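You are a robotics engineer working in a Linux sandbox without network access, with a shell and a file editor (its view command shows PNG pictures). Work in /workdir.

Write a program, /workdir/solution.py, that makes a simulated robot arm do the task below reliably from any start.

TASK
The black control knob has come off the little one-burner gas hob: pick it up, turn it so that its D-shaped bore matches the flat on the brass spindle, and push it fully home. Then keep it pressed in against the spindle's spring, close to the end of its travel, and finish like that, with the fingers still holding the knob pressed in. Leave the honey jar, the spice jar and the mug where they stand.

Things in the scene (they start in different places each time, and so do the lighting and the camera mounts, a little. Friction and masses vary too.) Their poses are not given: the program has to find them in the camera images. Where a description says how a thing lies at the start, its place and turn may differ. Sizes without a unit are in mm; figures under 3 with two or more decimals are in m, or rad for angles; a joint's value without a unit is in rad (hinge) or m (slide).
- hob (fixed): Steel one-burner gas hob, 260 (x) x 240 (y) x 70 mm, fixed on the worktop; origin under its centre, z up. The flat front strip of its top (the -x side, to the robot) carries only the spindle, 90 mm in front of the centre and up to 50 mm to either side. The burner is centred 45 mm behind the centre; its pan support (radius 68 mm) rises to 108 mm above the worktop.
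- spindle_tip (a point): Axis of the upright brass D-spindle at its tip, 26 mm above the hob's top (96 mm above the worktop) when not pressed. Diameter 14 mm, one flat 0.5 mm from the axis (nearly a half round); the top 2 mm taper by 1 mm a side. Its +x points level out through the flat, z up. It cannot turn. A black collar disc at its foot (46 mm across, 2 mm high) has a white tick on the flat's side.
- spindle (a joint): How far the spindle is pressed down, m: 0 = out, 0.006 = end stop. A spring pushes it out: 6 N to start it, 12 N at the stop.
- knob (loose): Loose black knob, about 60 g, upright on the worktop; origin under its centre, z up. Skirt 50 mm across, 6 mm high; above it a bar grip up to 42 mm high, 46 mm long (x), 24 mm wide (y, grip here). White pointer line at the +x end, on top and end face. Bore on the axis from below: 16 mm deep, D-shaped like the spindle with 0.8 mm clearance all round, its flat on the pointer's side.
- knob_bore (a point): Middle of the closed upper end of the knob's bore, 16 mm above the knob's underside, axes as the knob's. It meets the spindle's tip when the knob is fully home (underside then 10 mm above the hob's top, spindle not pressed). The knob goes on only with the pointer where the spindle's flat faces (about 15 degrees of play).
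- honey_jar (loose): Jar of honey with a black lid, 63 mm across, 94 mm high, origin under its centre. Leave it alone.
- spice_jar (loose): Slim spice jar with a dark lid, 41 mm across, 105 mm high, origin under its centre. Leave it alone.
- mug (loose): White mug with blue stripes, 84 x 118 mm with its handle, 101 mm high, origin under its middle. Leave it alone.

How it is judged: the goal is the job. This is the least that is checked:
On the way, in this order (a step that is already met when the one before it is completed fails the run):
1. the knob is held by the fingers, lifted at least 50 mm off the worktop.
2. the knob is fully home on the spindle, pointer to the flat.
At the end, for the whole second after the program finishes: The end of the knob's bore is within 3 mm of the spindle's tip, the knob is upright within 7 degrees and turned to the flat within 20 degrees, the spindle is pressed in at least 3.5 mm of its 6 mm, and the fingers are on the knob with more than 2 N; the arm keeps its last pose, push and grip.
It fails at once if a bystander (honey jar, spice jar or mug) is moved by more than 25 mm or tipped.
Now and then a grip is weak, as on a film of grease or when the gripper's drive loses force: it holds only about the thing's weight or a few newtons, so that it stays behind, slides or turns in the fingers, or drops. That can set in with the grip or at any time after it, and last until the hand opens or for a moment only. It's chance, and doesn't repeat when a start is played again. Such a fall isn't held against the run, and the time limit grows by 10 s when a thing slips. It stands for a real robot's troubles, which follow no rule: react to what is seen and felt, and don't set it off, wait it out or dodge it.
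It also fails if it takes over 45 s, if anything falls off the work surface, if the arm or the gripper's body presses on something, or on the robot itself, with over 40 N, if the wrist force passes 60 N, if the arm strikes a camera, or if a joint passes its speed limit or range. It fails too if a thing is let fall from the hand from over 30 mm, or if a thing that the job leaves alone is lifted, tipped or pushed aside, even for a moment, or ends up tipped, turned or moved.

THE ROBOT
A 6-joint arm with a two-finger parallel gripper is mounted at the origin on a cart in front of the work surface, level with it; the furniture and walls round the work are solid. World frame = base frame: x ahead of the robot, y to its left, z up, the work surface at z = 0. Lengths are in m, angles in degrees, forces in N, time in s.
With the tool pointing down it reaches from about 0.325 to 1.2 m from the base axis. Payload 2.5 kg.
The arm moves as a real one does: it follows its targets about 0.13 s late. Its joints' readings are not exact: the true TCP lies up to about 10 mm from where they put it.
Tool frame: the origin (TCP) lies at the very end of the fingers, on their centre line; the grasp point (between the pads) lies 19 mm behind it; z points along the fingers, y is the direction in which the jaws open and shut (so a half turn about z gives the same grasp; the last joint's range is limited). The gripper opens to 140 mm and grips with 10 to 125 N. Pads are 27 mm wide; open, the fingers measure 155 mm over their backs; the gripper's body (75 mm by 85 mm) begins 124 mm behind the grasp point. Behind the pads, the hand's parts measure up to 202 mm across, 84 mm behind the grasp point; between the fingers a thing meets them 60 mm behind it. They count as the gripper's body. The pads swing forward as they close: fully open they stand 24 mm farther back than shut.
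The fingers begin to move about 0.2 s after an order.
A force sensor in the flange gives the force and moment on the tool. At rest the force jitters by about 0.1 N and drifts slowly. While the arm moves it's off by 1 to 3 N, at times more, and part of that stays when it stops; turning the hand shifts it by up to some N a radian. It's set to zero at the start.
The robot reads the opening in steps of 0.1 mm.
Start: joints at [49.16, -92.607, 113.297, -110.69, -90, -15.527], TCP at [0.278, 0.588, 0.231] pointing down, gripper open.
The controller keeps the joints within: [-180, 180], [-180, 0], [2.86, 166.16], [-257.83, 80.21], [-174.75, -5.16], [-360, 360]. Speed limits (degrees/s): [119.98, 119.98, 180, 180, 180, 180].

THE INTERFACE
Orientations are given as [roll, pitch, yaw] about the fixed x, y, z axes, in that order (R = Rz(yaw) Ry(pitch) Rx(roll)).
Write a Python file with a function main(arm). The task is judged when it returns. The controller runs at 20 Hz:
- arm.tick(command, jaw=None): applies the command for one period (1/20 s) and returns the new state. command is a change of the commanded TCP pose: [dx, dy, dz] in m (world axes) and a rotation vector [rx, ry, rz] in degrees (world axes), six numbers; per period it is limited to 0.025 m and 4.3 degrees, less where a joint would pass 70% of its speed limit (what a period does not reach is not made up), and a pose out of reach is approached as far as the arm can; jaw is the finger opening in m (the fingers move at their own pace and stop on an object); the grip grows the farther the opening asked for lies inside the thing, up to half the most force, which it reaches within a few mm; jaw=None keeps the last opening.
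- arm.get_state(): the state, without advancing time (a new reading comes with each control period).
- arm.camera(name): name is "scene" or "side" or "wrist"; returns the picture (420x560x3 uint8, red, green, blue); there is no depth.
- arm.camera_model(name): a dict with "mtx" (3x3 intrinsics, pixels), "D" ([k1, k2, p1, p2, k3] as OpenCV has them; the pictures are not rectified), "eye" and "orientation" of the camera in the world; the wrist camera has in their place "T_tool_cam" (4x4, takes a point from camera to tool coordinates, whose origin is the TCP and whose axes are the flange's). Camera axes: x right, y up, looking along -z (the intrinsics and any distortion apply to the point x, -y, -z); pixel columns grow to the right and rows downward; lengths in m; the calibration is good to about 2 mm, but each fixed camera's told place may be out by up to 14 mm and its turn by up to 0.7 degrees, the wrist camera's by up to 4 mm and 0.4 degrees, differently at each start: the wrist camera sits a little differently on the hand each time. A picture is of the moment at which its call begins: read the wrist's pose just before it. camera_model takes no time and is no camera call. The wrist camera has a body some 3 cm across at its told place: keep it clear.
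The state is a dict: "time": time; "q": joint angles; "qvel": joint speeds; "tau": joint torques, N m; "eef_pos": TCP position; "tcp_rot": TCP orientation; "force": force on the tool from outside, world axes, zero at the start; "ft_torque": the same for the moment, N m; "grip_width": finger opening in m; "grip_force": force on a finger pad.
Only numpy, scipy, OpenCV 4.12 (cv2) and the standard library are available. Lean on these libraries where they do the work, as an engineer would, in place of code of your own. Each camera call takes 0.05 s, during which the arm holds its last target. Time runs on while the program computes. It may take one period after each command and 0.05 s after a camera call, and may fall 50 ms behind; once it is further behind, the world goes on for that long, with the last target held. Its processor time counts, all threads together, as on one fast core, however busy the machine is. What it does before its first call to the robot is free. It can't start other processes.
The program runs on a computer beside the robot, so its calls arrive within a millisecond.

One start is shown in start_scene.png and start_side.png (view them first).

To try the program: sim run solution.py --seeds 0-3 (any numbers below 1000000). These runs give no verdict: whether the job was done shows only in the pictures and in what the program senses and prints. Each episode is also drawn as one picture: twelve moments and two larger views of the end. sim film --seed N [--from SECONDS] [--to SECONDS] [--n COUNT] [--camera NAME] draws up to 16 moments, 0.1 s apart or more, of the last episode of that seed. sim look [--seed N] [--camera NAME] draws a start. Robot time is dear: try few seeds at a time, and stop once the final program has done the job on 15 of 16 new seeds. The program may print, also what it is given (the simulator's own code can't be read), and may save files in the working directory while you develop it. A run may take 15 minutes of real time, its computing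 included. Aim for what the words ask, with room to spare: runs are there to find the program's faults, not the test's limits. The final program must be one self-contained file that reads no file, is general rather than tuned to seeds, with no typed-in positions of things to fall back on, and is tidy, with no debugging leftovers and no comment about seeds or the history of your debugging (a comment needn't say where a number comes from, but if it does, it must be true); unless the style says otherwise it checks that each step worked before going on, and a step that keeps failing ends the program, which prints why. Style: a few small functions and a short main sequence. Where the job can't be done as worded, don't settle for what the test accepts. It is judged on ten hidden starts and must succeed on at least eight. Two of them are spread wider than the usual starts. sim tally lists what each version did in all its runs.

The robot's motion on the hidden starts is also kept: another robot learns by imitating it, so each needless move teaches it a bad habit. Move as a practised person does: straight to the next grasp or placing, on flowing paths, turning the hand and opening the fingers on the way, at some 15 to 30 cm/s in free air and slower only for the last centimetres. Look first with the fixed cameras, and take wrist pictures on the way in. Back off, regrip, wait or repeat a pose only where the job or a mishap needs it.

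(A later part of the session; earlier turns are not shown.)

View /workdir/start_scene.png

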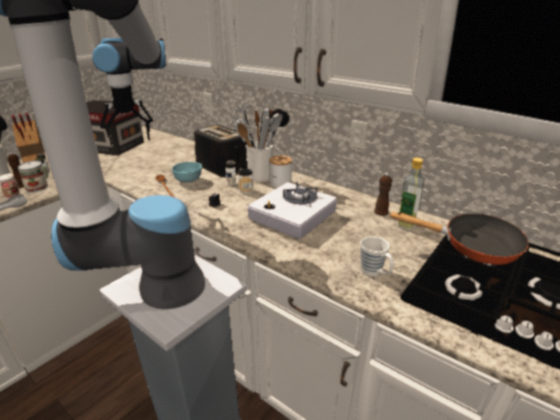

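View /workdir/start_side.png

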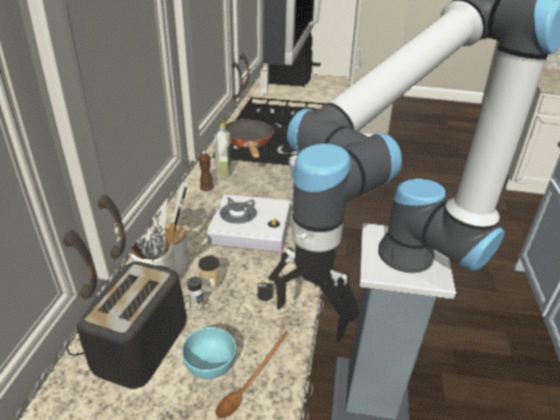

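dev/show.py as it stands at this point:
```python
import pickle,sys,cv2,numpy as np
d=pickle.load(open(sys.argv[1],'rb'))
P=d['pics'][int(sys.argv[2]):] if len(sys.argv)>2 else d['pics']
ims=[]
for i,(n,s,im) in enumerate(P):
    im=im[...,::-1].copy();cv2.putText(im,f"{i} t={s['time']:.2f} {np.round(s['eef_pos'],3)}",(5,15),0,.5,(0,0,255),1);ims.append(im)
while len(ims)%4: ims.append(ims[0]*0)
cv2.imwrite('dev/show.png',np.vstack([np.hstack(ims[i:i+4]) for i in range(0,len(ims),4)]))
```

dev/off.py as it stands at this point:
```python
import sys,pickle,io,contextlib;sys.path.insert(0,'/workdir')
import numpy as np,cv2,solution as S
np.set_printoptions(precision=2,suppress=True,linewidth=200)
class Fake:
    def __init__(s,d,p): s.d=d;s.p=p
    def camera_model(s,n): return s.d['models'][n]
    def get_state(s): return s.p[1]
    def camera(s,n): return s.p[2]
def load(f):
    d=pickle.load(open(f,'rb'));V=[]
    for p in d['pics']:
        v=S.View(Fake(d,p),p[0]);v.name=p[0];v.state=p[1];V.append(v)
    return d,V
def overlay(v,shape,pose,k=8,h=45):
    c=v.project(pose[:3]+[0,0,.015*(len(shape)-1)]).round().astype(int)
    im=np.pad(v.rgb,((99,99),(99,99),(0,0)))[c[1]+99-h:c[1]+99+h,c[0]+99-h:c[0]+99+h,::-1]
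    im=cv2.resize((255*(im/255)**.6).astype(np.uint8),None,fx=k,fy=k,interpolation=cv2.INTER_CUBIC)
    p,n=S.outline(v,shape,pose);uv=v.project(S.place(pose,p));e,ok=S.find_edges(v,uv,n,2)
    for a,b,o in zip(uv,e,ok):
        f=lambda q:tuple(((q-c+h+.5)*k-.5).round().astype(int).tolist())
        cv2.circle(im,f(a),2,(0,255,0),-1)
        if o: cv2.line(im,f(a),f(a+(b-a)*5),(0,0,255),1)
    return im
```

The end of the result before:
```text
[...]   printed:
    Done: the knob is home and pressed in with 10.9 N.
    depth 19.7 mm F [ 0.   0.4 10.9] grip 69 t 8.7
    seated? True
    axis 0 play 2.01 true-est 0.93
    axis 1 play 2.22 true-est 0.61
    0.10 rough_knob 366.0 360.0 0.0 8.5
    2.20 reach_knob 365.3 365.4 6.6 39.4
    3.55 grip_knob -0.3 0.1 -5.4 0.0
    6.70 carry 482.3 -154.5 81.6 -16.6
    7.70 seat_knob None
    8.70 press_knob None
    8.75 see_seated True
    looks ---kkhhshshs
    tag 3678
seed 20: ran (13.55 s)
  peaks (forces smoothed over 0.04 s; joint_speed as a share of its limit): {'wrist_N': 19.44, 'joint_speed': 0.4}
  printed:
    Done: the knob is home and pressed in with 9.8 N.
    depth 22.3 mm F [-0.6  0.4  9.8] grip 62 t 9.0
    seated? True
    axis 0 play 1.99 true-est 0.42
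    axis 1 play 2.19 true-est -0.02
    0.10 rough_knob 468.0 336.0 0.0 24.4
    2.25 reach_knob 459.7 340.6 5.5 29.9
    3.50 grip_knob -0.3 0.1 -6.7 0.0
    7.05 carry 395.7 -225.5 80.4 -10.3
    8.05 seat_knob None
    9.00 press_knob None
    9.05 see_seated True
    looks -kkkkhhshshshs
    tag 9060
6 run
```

```bash
cd /workdir; sim film --seed 13 --from 1.5 --to 2.03 --n 4 --camera side; sim film --seed 13 --from 1.5 --to 2.03 --n 4 --camera scene; python3 dev/show.py dev/r_4678.pkl 2; ls -t pics | head
```

View /workdir/dev/show.png

```text
picture: /workdir/pics/part_0_13.png
picture: /workdir/pics/part_1_13.png
part_1_13.png
part_0_13.png
film_13_20.png
film_13_16.png
film_13_14.png
film_13_13.png
film_13_11.png
film_13_10.png
film_7_3.png
film_7_2.png
```

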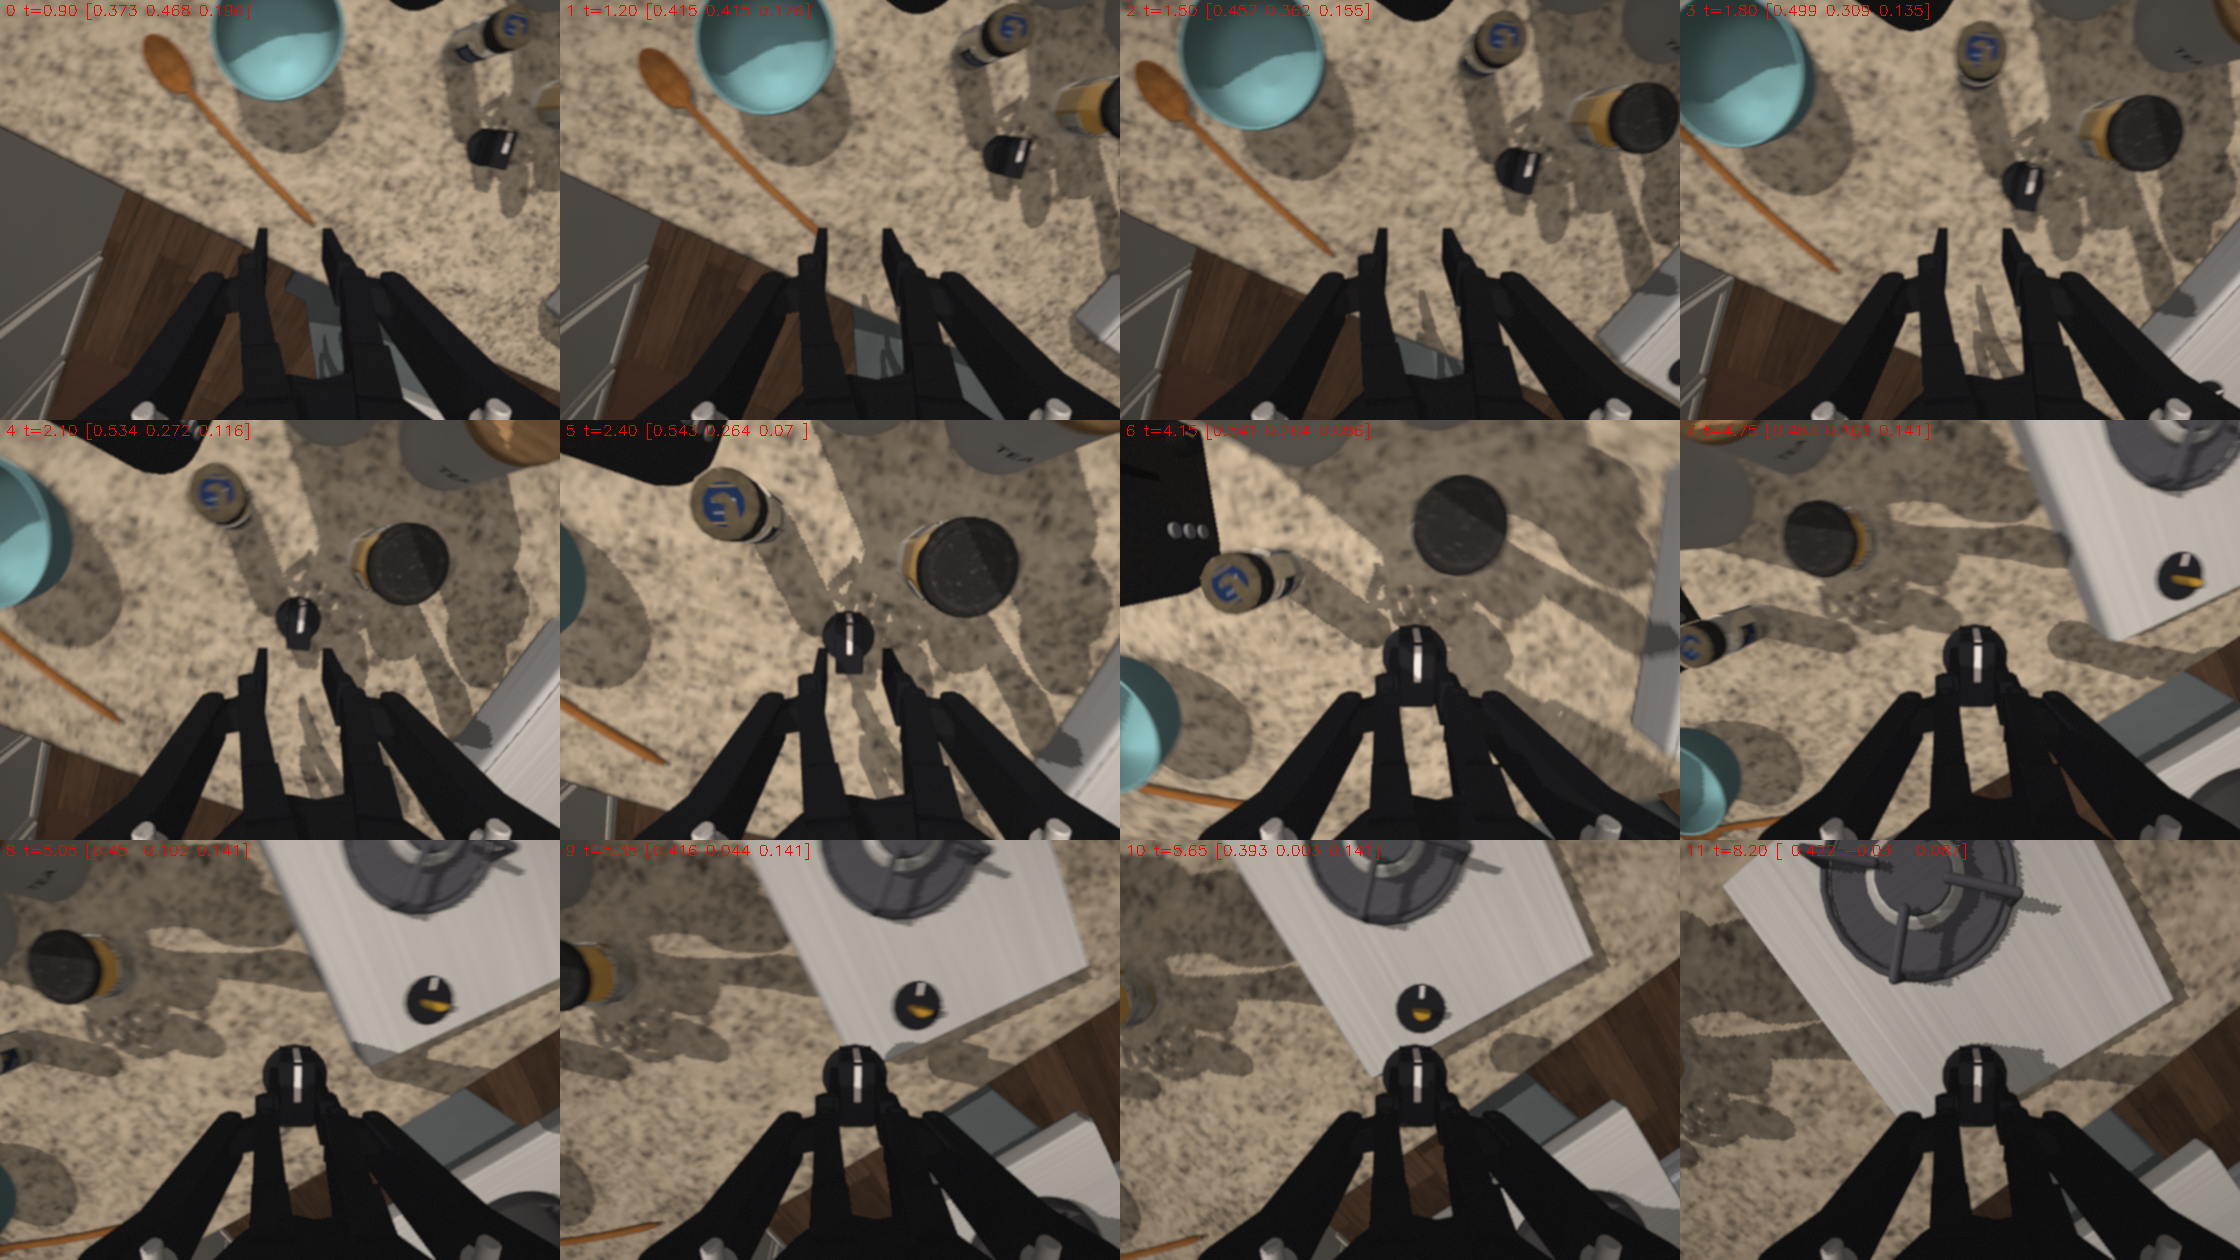

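View /workdir/pics/film_13_13.png

```bash
cd /workdir; python3 - <<'E'
import cv2,numpy as np
a=cv2.imread('dev/look/scene_0.png')[0:210,130:480];b=cv2.imread('dev/look/side_0.png')[0:420,0:330]
a=cv2.resize(a,None,fx=3,fy=3,interpolation=cv2.INTER_CUBIC);b=cv2.resize(b,None,fx=3,fy=3,interpolation=cv2.INTER_CUBIC)
cv2.imwrite('dev/show.png',np.hstack([np.pad(a,((0,630),(0,0),(0,0))),b]))
E
```

View /workdir/dev/show.png

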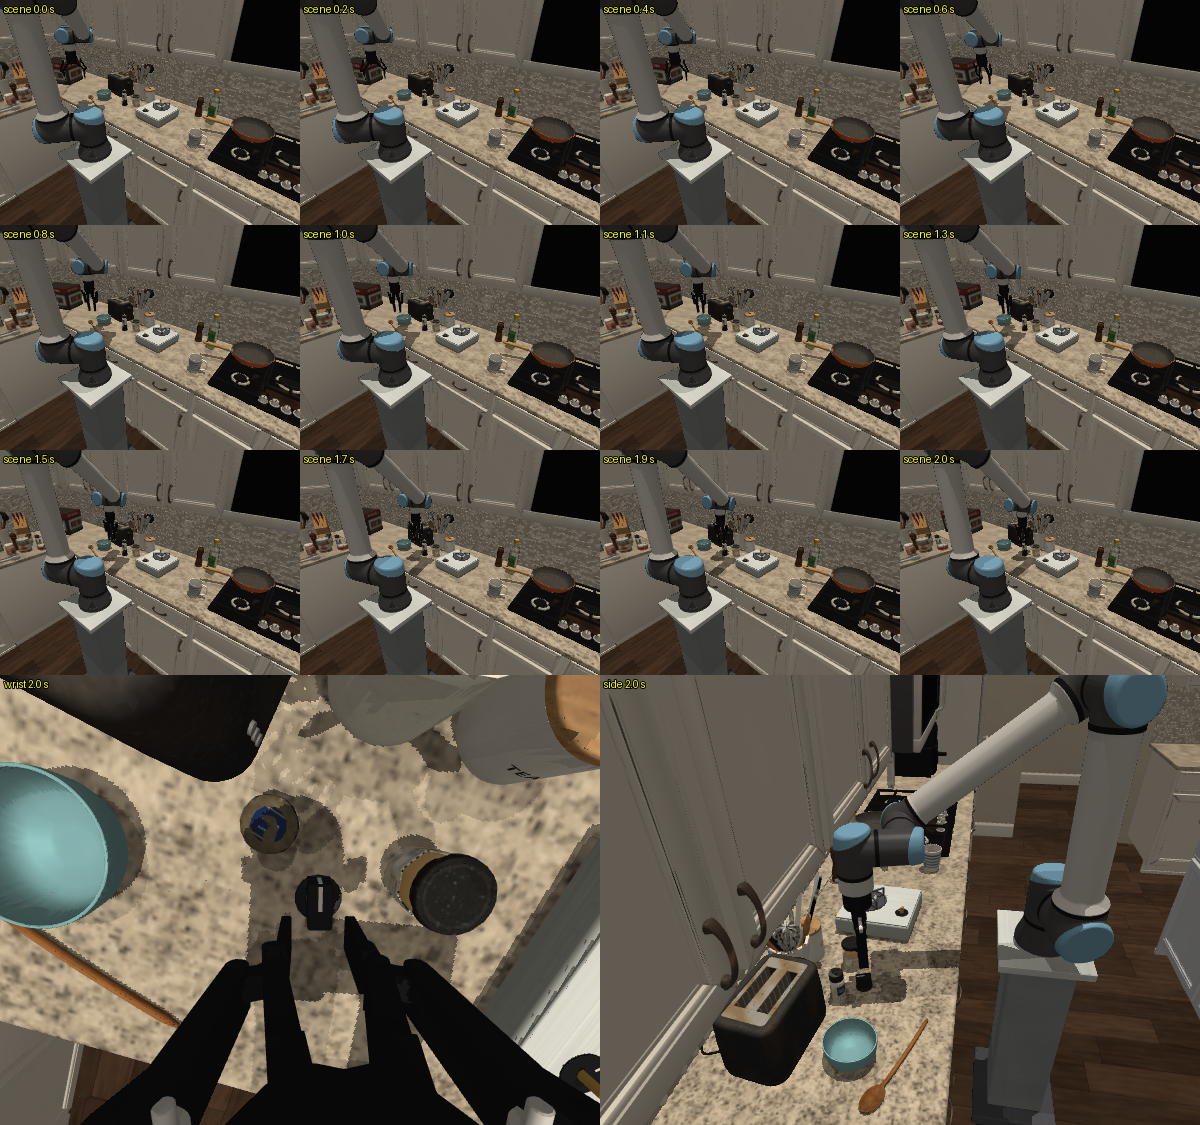

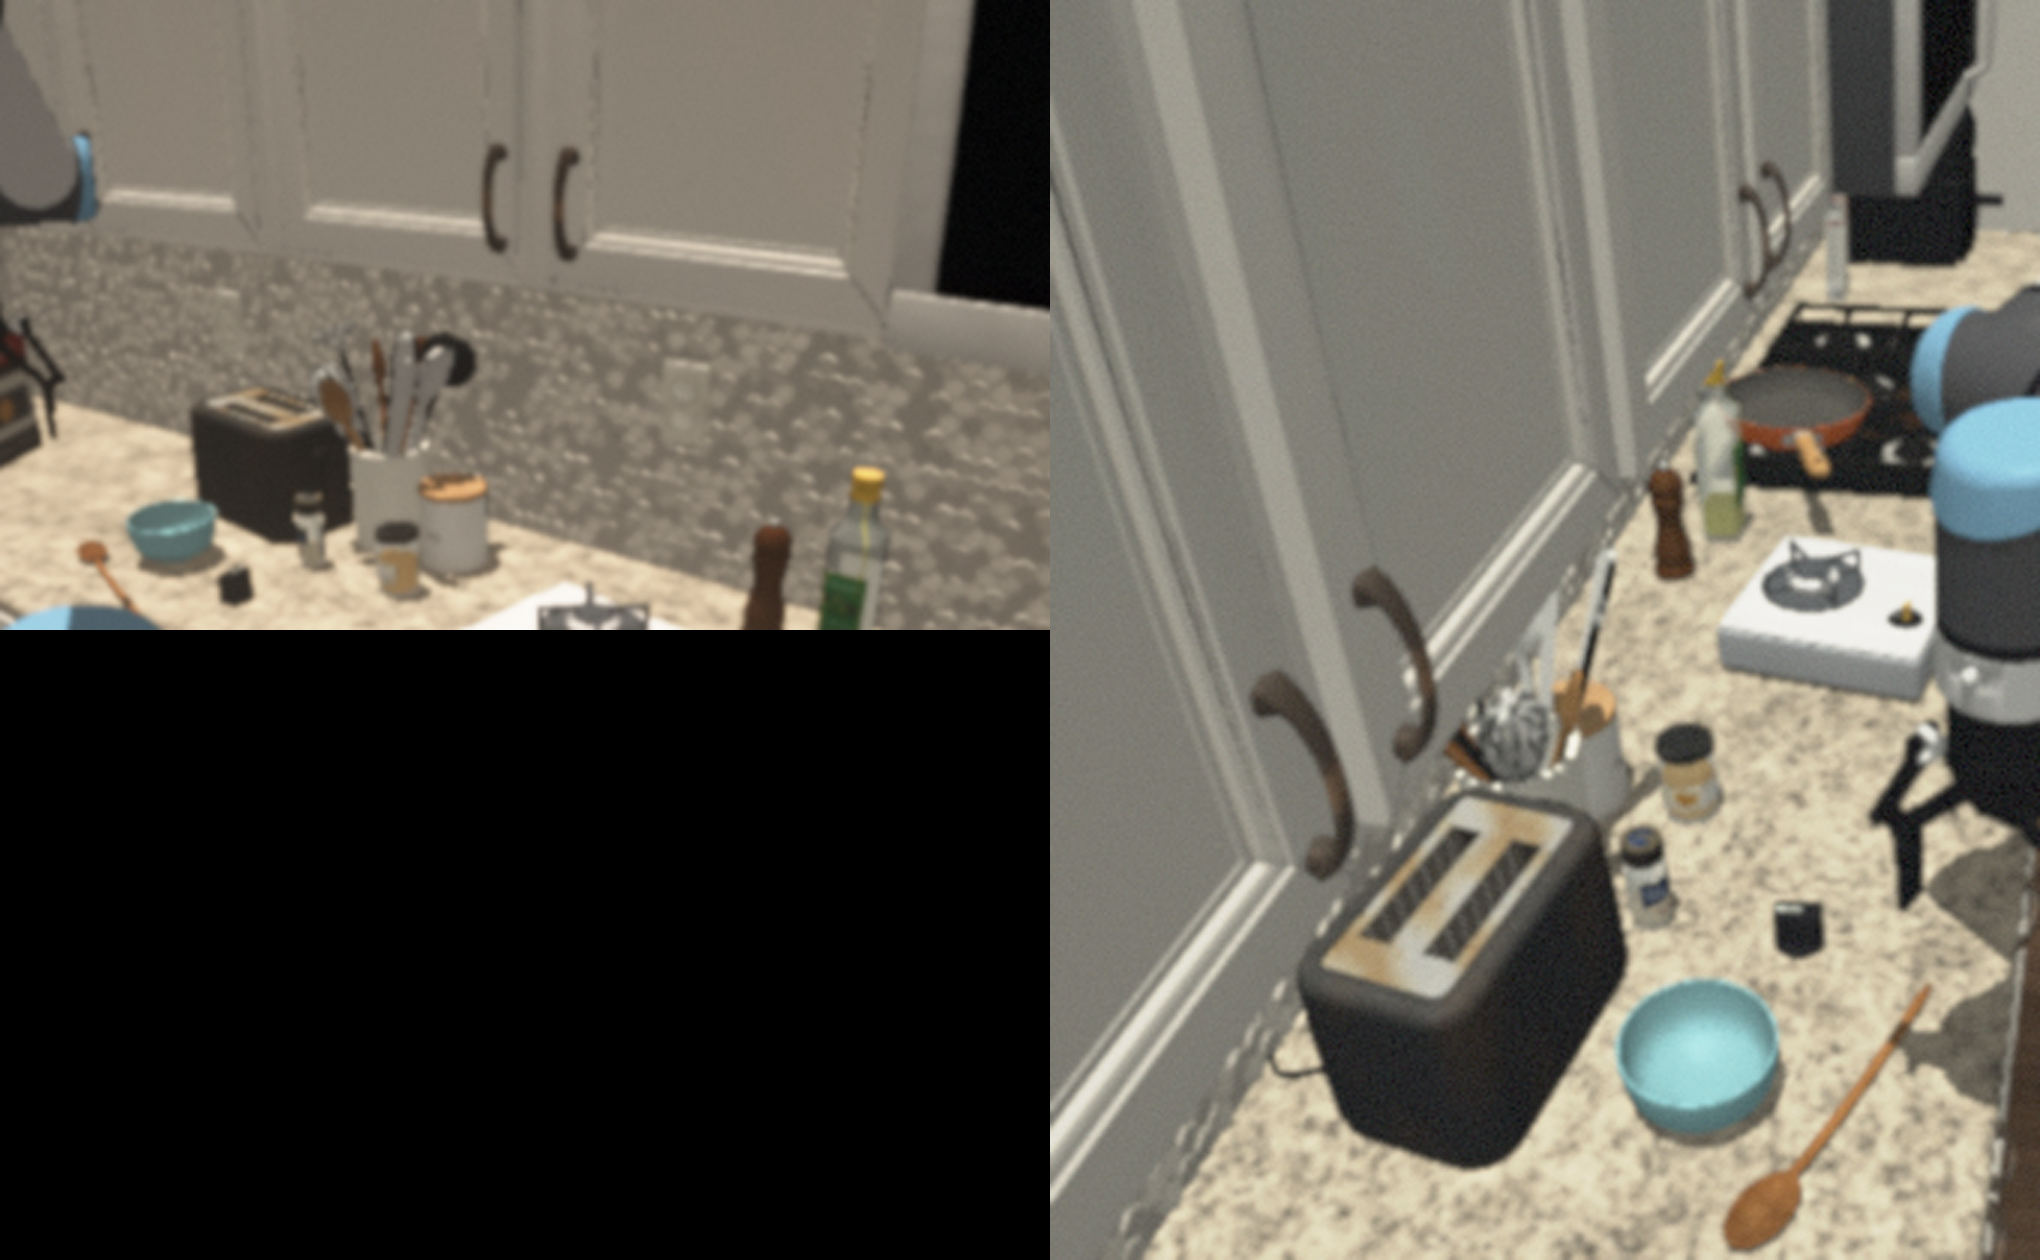

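```bash
cd /workdir; cat > dev/t7.py <<'E'
from off import *
np.set_printoptions(precision=3)
d,V=load('dev/p1.pkl')
def und(n,p): m=d['models'][n];return cv2.undistortPoints(np.array([[p]],float),m['mtx'],m['D'],P=m['mtx'])[0,0]
sc=lambda u,v:und('scene',(130+(u-1)/3,(v-1)/3));sd=lambda u,v:und('side',((u-1051)/3,(v-1)/3))
def tri(a,b):
    X=cv2.triangulatePoints(V[0].matrix,V[1].matrix,a[:,None],b[:,None]);X=X[:3,0]/X[3,0];return X,np.linalg.norm(V[0].project(X)-a)
for a,b in(((499,152),(1270,695)),((499,245),(1322,860)),((571,155),(1372,588)),((571,253),(1408,745)),((488,200),(1338,770)),((846,262),(1580,467)),((885,328),(1630,490)),((397,530),(1685,742))): print(tri(sc(*a),sd(*b)))
def onx(v,p,x):
    r=np.linalg.solve(v.matrix[:,:3],np.r_[p,1]);return v.eye+r*(x-v.eye[0])/r[0]
for x in(.62,.64):print([onx(V[0],sc(*p),x) for p in((100,228),(520,283),(885,328),(1040,368))])
# kinematics
def fk(q,a2,a3,d1,d4,d5,d6):
    T=np.diag([-1,-1,1,1.]);o=[]
    for t,dd,a,al in zip(np.radians(q),(d1,0,0,d4,d5,d6),(0,-a2,-a3,0,0,0),np.radians((90,0,0,90,-90,0))):
        c,s=np.cos(t),np.sin(t);T=T@np.array([[c,-s*np.cos(al),s*np.sin(al),a*c],[s,c*np.cos(al),-c*np.sin(al),a*s],[0,np.sin(al),np.cos(al),dd],[0,0,0,1]]);o.append(T[:3,3])
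    return np.array(o)
d,V=load('dev/r_4678.pkl')
for c,j,s in d['log'][::12]: print(s['eef_pos'],s['q'].round(1),fk(s['q'],.6127,.57155,.1807,.17415,.11985,.11655)[2:].ravel())
E
python3 dev/t7.py
```

```text
(array([0.987, 0.389, 0.408]), np.float64(41.13078450700029))
(array([0.984, 0.425, 0.255]), np.float64(42.94087641187987))
(array([0.967, 0.224, 0.413]), np.float64(41.743548280519065))
(array([0.972, 0.258, 0.258]), np.float64(43.64822191393066))
(array([0.946, 0.401, 0.34 ]), np.float64(42.1933613625137))
(array([ 0.938, -0.247,  0.304]), np.float64(45.58092055632791))
(array([ 0.906, -0.316,  0.234]), np.float64(46.26910250108959))
(array([0.636, 0.208, 0.083]), np.float64(3.8300123284761036))
[array([0.62, 0.75, 0.48]), array([ 0.62 , -0.032,  0.466]), array([ 0.62 , -0.452,  0.468]), array([ 0.62 , -0.596,  0.452])]
[array([0.64 , 0.778, 0.476]), array([ 0.64 , -0.018,  0.461]), array([ 0.64 , -0.445,  0.463]), array([ 0.64 , -0.592,  0.447])]
[0.278 0.588 0.231] [  49.2  -92.6  113.3 -110.7  -90.   -15.5] [0.331 0.383 0.591 0.2   0.497 0.591 0.278 0.588 0.591 0.278 0.588 0.474]
[0.348 0.5   0.208] [  38.5  -95.9  118.8 -112.9  -90.     6.7] [0.363 0.289 0.568 0.254 0.425 0.568 0.348 0.5   0.568 0.348 0.5   0.451]
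[0.449 0.372 0.159] [  22.3  -96.2  124.5 -118.3  -90.    -3.5] [0.404 0.165 0.519 0.338 0.327 0.519 0.449 0.372 0.519 0.449 0.372 0.402]
[0.54  0.266 0.102] [   9.4  -90.8  126.3 -125.5  -90.    -9.1] [0.45  0.074 0.462 0.422 0.246 0.462 0.54  0.266 0.461 0.54  0.266 0.345]
[0.542 0.266 0.016] [   9.4  -83.9  130.4 -136.5  -90.    -5.3] [0.452 0.075 0.375 0.424 0.246 0.375 0.542 0.266 0.375 0.542 0.266 0.259]
[0.542 0.266 0.012] [   9.4  -83.6  130.6 -137.   -90.    -5.3] [0.452 0.075 0.371 0.424 0.246 0.371 0.542 0.266 0.371 0.542 0.266 0.255]
[0.542 0.266 0.065] [   9.4  -88.   128.1 -130.1  -90.    13.9] [0.452 0.075 0.425 0.424 0.246 0.425 0.542 0.266 0.425 0.542 0.266 0.308]
[0.49  0.173 0.141] [  -0.1 -102.1  131.4 -119.3  -90.    34.2] [ 0.37  -0.001  0.5    0.37   0.174  0.5    0.49   0.173  0.501  0.49   0.173  0.384]
[0.406 0.025 0.141] [ -21.8 -116.8  140.2 -113.4  -90.    12.9] [ 0.231 -0.092  0.501  0.295  0.07   0.501  0.406  0.025  0.501  0.406  0.025  0.384]
[ 0.415 -0.025  0.14 ] [ -28.3 -115.5  139.6 -114.1  -90.    13.8] [ 0.227 -0.122  0.5    0.31   0.031  0.5    0.415 -0.025  0.5    0.415 -0.025  0.384]
[ 0.421 -0.031  0.109] [ -28.5 -112.4  141.5 -119.1  -90.    13.6] [ 0.234 -0.127  0.469  0.317  0.026  0.469  0.422 -0.031  0.469  0.422 -0.031  0.352]
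[ 0.422 -0.03   0.091] [ -28.3 -110.9  142.8 -121.9  -90.    13.7] [ 0.234 -0.126  0.451  0.317  0.027  0.451  0.422 -0.03   0.451  0.422 -0.03   0.334]
[ 0.422 -0.03   0.086] [ -28.3 -110.5  143.3 -122.9  -90.    13.7] [ 0.234 -0.126  0.445  0.317  0.027  0.445  0.422 -0.03   0.445  0.422 -0.03   0.329]
[ 0.422 -0.029  0.096] [ -28.3 -111.4  142.6 -121.2  -90.    13.7] [ 0.234 -0.126  0.455  0.316  0.027  0.455  0.422 -0.03   0.455  0.422 -0.03   0.339]
[ 0.423 -0.03   0.098] [ -28.4 -111.3  142.3 -120.9  -90.    13.7] [ 0.235 -0.127  0.457  0.318  0.026  0.457  0.423 -0.031  0.457  0.423 -0.031  0.341]
[ 0.421 -0.029  0.098] [ -28.3 -111.6  142.4 -120.8  -90.    13.8] [ 0.234 -0.126  0.457  0.316  0.028  0.457  0.422 -0.029  0.458  0.422 -0.029  0.341]
[ 0.422 -0.029  0.098] [ -28.2 -111.4  142.3 -120.9  -90.    13.9] [ 0.235 -0.126  0.458  0.317  0.028  0.458  0.423 -0.029  0.457  0.423 -0.029  0.341]
[ 0.423 -0.029  0.098] [ -28.1 -111.4  142.3 -120.9  -90.    13.9] [ 0.236 -0.126  0.458  0.318  0.028  0.458  0.423 -0.029  0.457  0.423 -0.029  0.341]
[ 0.422 -0.03   0.098] [ -28.3 -111.5  142.4 -120.9  -90.    13.8] [ 0.234 -0.126  0.458  0.317  0.027  0.458  0.422 -0.03   0.457  0.422 -0.03   0.341]
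```

```bash
cd /workdir; cat > dev/t8.py <<'E'
from off import *
np.set_printoptions(precision=3)
def onp(v,p,ax,x):
    r=np.linalg.solve(v.matrix[:,:3],np.r_[p,1]);return v.eye+r*(x-v.eye[ax])/r[ax]
ims=[]
for t in('3128','5414'):
  d,V=load(f'dev/r_{t}.pkl');row=[]
  for v in V[:2]:
    row.append(cv2.resize(v.rgb[:,:,::-1].astype(np.uint8),None,fx=2,fy=2,interpolation=cv2.INTER_CUBIC))
    for x,z,c in((.60,.47,(0,0,255)),(.62,.47,(0,255,0)),(.64,.46,(255,0,0))):
        for y in np.arange(-.6,.9,.1): cv2.circle(row[-1],tuple((v.project(np.array([x,y,z]))*2+.5).astype(int).tolist()),2,c,-1)
  ims.append(np.hstack(row))
cv2.imwrite('dev/show.png',np.vstack(ims))
d,V=load('dev/p1.pkl')
def und(n,p): m=d['models'][n];return cv2.undistortPoints(np.array([[p]],float),m['mtx'],m['D'],P=m['mtx'])[0,0]
sc=lambda u,v:und('scene',(130+(u-1)/3,(v-1)/3));sd=lambda u,v:und('side',((u-1051)/3,(v-1)/3))
for x in(.60,.62,.64):
  print(x,[onp(V[0],sc(*p),0,x) for p in((505,152),(505,245),(577,253))],[onp(V[1],sd(*p),0,x) for p in((1262,700),(1315,865),(1365,592),(1402,748))])
for y in (.6,.62,.64): print(onp(V[1],sd(1348,770),1,y+.06))
E
python3 dev/t8.py
```

View /workdir/dev/show.png

```text
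0.6 [array([ 0.6  , -0.028,  0.61 ]), array([ 0.6  , -0.026,  0.511]), array([ 0.6 , -0.12,  0.51])] [array([0.6  , 0.824, 0.58 ]), array([0.6  , 0.825, 0.479]), array([0.6  , 0.727, 0.577]), array([0.6  , 0.73 , 0.478])]
0.62 [array([ 0.62 , -0.014,  0.607]), array([ 0.62 , -0.011,  0.507]), array([ 0.62 , -0.108,  0.506])] [array([0.62 , 0.801, 0.56 ]), array([0.62 , 0.802, 0.453]), array([0.62 , 0.698, 0.558]), array([0.62 , 0.701, 0.452])]
0.64 [array([0.64 , 0.001, 0.605]), array([0.64 , 0.003, 0.502]), array([ 0.64 , -0.095,  0.501])] [array([0.64 , 0.778, 0.541]), array([0.64 , 0.779, 0.428]), array([0.64 , 0.669, 0.538]), array([0.64 , 0.672, 0.427])]
[0.692 0.66  0.392]
[0.677 0.68  0.411]
[0.661 0.7   0.429]
```

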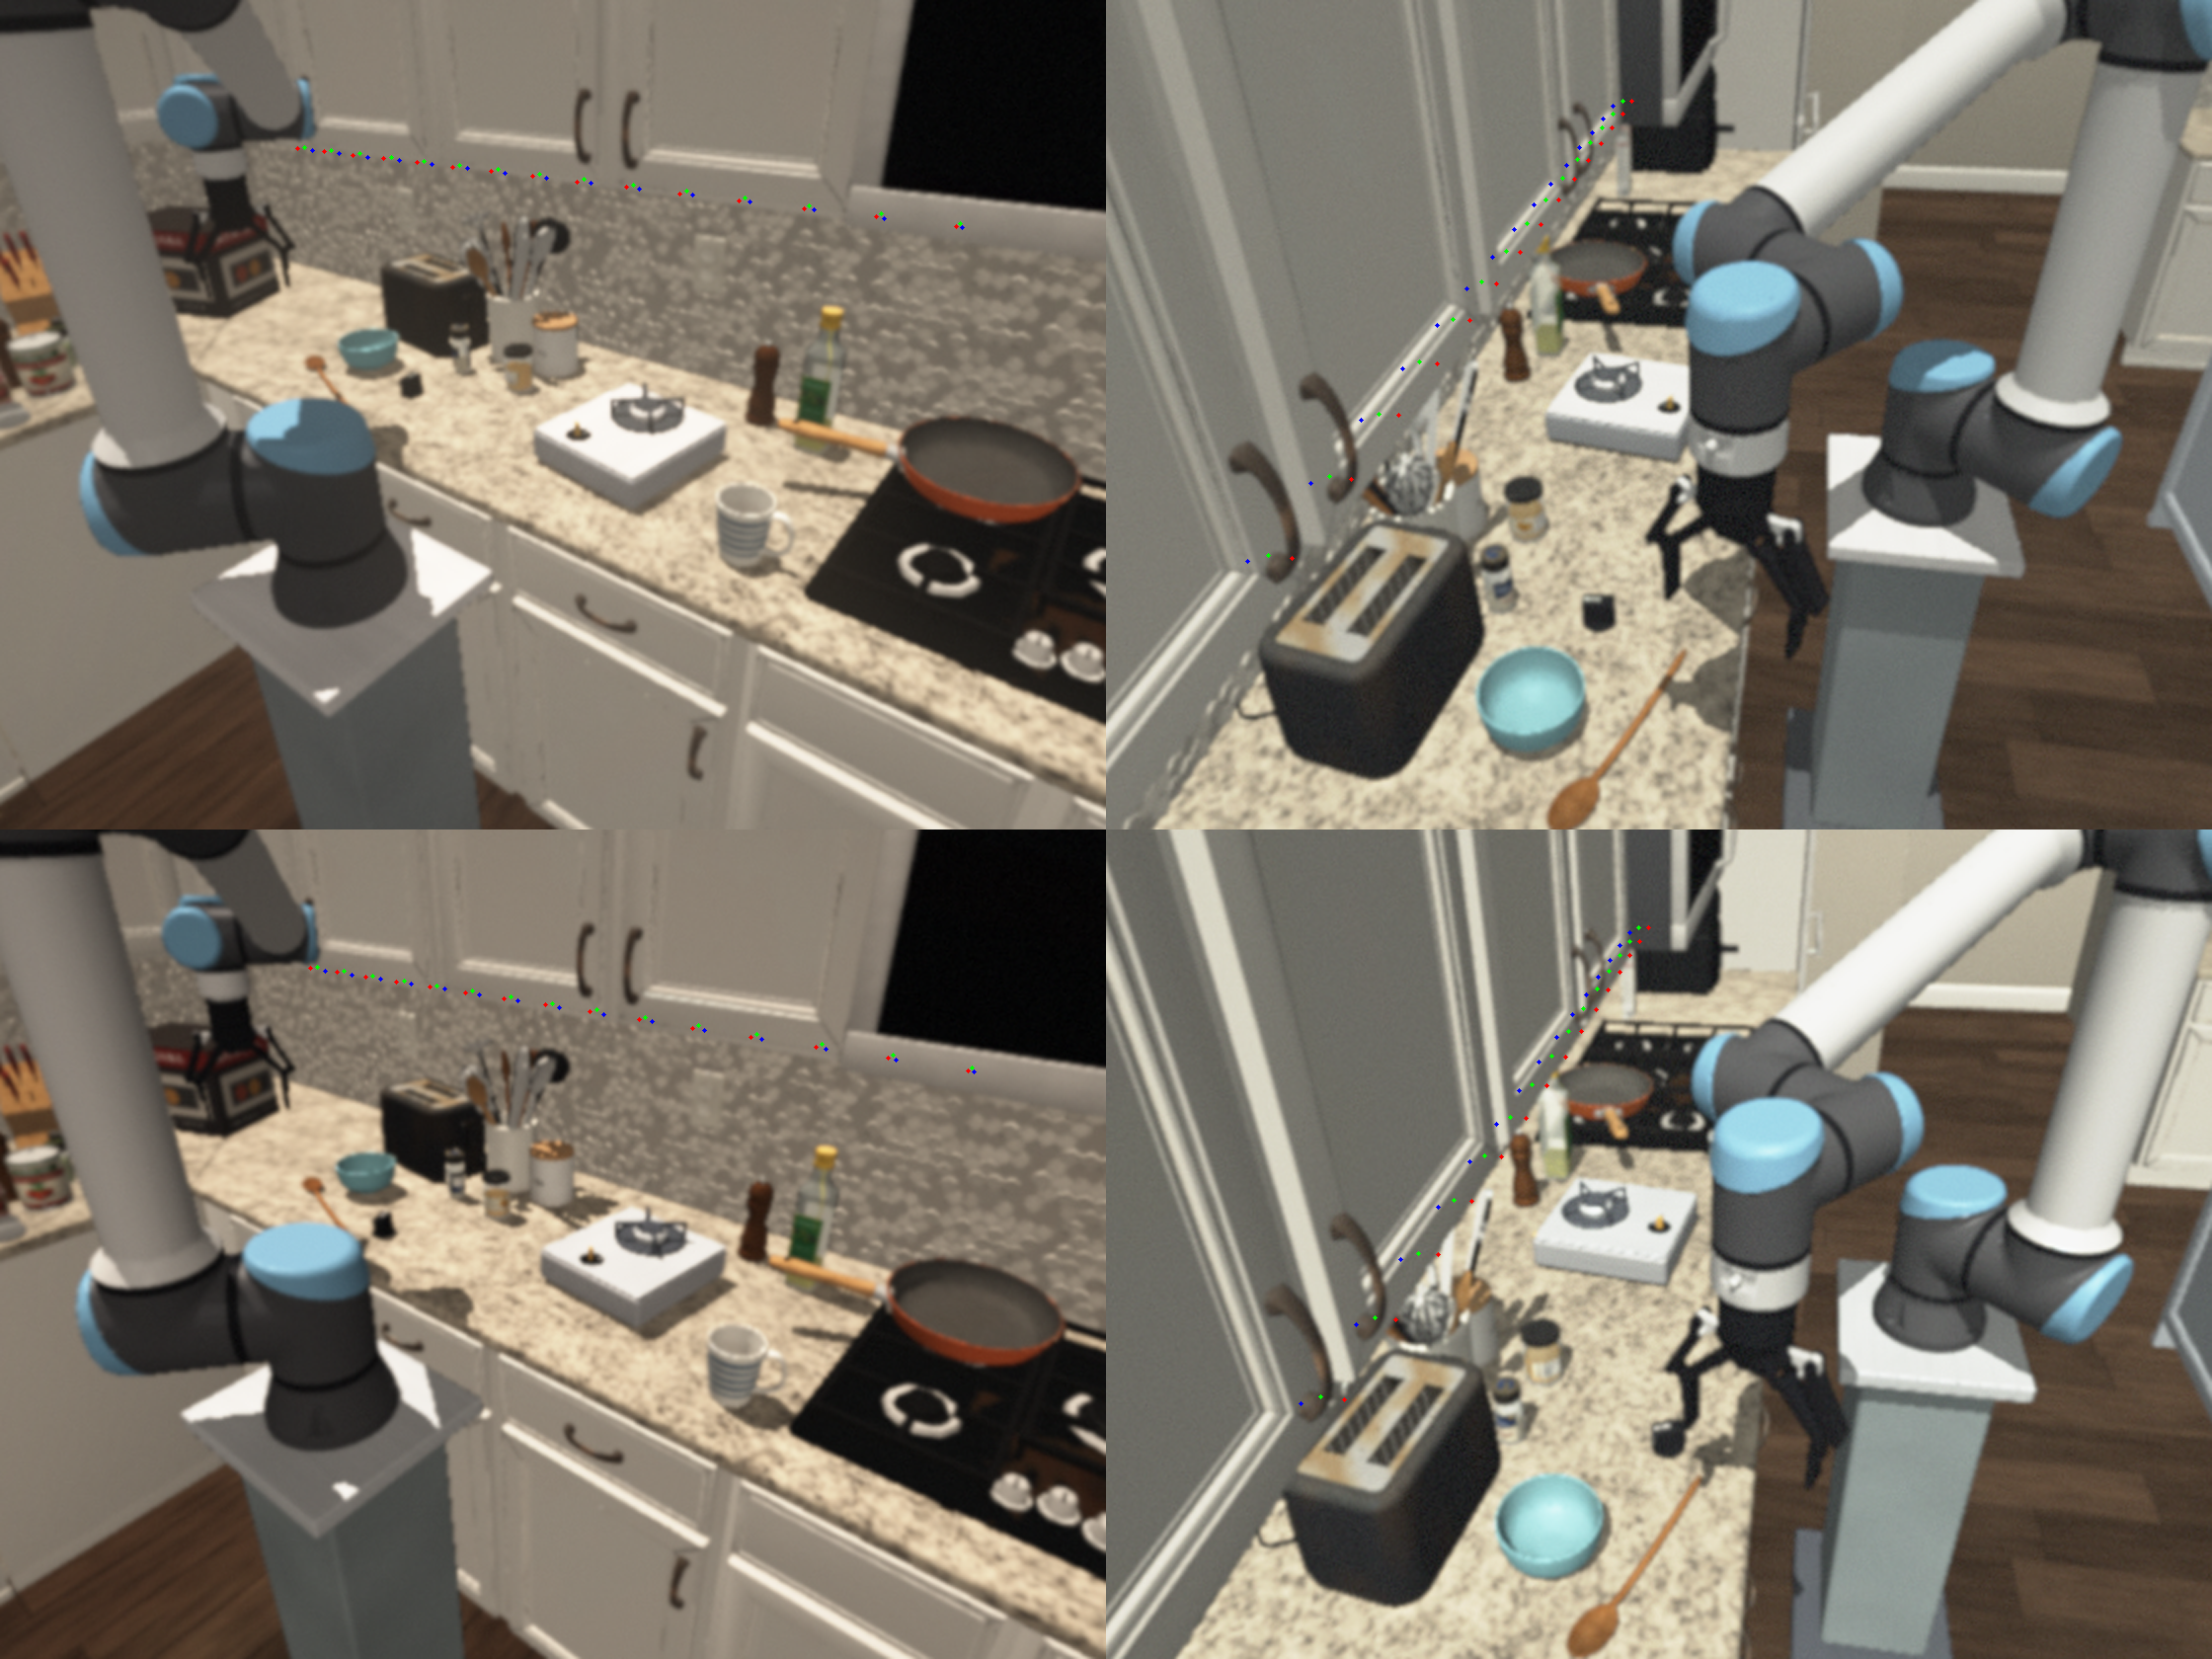

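```bash
cd /workdir; cat > dev/probe2.py <<'E'
import numpy as np
NS={'__name__':'sol'};exec(open('/workdir/solution.py').read(),NS)
def main(arm):
    h=NS['Hand'](arm);h.jaw=.03
    f=open('/workdir/dev/probe2.txt','w')
    def go(*p):
        g=np.r_[p,0.]
        while np.linalg.norm(h.target-g)>.0005: h.steer(g)
        h.wait(.2)
    def feel(d,n,v=.008):
        d=np.r_[d,0.];T=[]
        for i in range(n):
            h.shift(d*v*.05);T.append(h.state['tau'][1:3].copy())
            dev=np.abs(T[-1]-np.mean(T[-7:-2],0)).max() if i>9 else 0
            print(i,h.pose.round(4),h.state['tau'].round(1),round(dev,1),file=f,flush=True)
            if dev>2.5:
                print('contact',h.pose.round(4),round(dev,1),flush=True);h.shift(-d*.004);h.wait(.1);return
        print('free to',h.pose.round(4),flush=True)
    go(.48,.07,.14);go(.53,.07,.12);feel([1,0,0],90)
    go(.51,.07,.12);go(.51,.07,.03);go(.58,.07,.03);feel([0,0,1],110)
    go(.58,.07,.03);go(.48,.07,.03);go(.48,.07,.14);go(.495,-.04,.14);feel([1,0,0],130)
    go(.495,-.04,.14);go(.505,-.04,.113);feel([1,0,0],100)
E
sim run dev/probe2.py --seeds 20; grep -B3 -E '^0 ' dev/probe2.txt; tail -4 dev/probe2.txt
```

```text
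seed 20: ran (29.05 s)
  peaks (forces smoothed over 0.04 s; joint_speed as a share of its limit): {'wrist_N': 2.12, 'joint_speed': 0.28}
  printed:
    contact [0.5483 0.07   0.12   0.    ] 3.8
    contact [ 0.5795  0.07    0.0629 -0.    ] 4.1
    contact [ 5.344e-01 -3.970e-02  1.400e-01 -1.000e-04] 4.0
    contact [ 5.423e-01 -3.990e-02  1.132e-01 -1.000e-04] 3.8
seed 20 drawn, picture: /workdir/pics/film_14_20.png
1 run
0 [ 0.5297  0.07    0.12   -0.    ] [ -0.  -24.8 -40.7  -4.3  -0.   -0. ] 0
--
46 [ 0.5476  0.07    0.12   -0.    ] [  0.  -28.6 -40.3  -4.3   0.    0.1] 0.3
47 [ 0.548  0.07   0.12  -0.   ] [ -0.  -28.7 -40.3  -4.2  -0.1   0. ] 0.4
48 [0.5483 0.07   0.12   0.    ] [  0.  -24.6 -42.6  -3.9  -0.1  -0. ] 3.8
0 [0.5797 0.07   0.03   0.    ] [ -0.  -40.8 -34.6  -4.2  -0.    0. ] 0
--
82 [ 0.5797  0.07    0.0623 -0.    ] [  0.  -37.6 -36.7  -4.3   0.    0. ] 0.1
83 [ 0.5797  0.07    0.0627 -0.    ] [ -0.  -37.6 -36.8  -4.2  -0.    0. ] 0.1
84 [ 0.5795  0.07    0.0629 -0.    ] [  0.2 -41.8 -40.3  -5.2   0.1  -0. ] 4.1
0 [ 4.95e-01 -3.97e-02  1.40e-01 -1.00e-04] [  0.3 -16.6 -42.2  -4.2   0.    0.1] 0
--
98 [ 0.5336 -0.0397  0.14    0.    ] [ -0.  -24.4 -41.5  -4.2   0.    0. ] 0.3
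99 [ 0.534  -0.0397  0.14   -0.    ] [ -0.  -24.5 -41.5  -4.2   0.   -0. ] 0.3
100 [ 5.344e-01 -3.970e-02  1.400e-01 -1.000e-04] [  3.  -20.2 -44.2  -3.7  -0.4  -0.1] 4.0
0 [ 0.5049 -0.04    0.1133 -0.    ] [  0.2 -20.1 -40.7  -4.2  -0.    0. ] 0
92 [ 0.5412 -0.04    0.1133  0.    ] [ -0.1 -27.3 -40.   -4.3  -0.    0. ] 0.3
93 [ 0.5416 -0.04    0.1133  0.    ] [ -0.  -27.3 -40.   -4.2   0.    0. ] 0.2
94 [ 0.542  -0.04    0.1133 -0.    ] [  1.3 -26.4 -41.4  -4.1  -0.2   0. ] 1.4
95 [ 5.423e-01 -3.990e-02  1.132e-01 -1.000e-04] [  3.9 -24.8 -43.8  -4.   -0.5   0. ] 3.8
```

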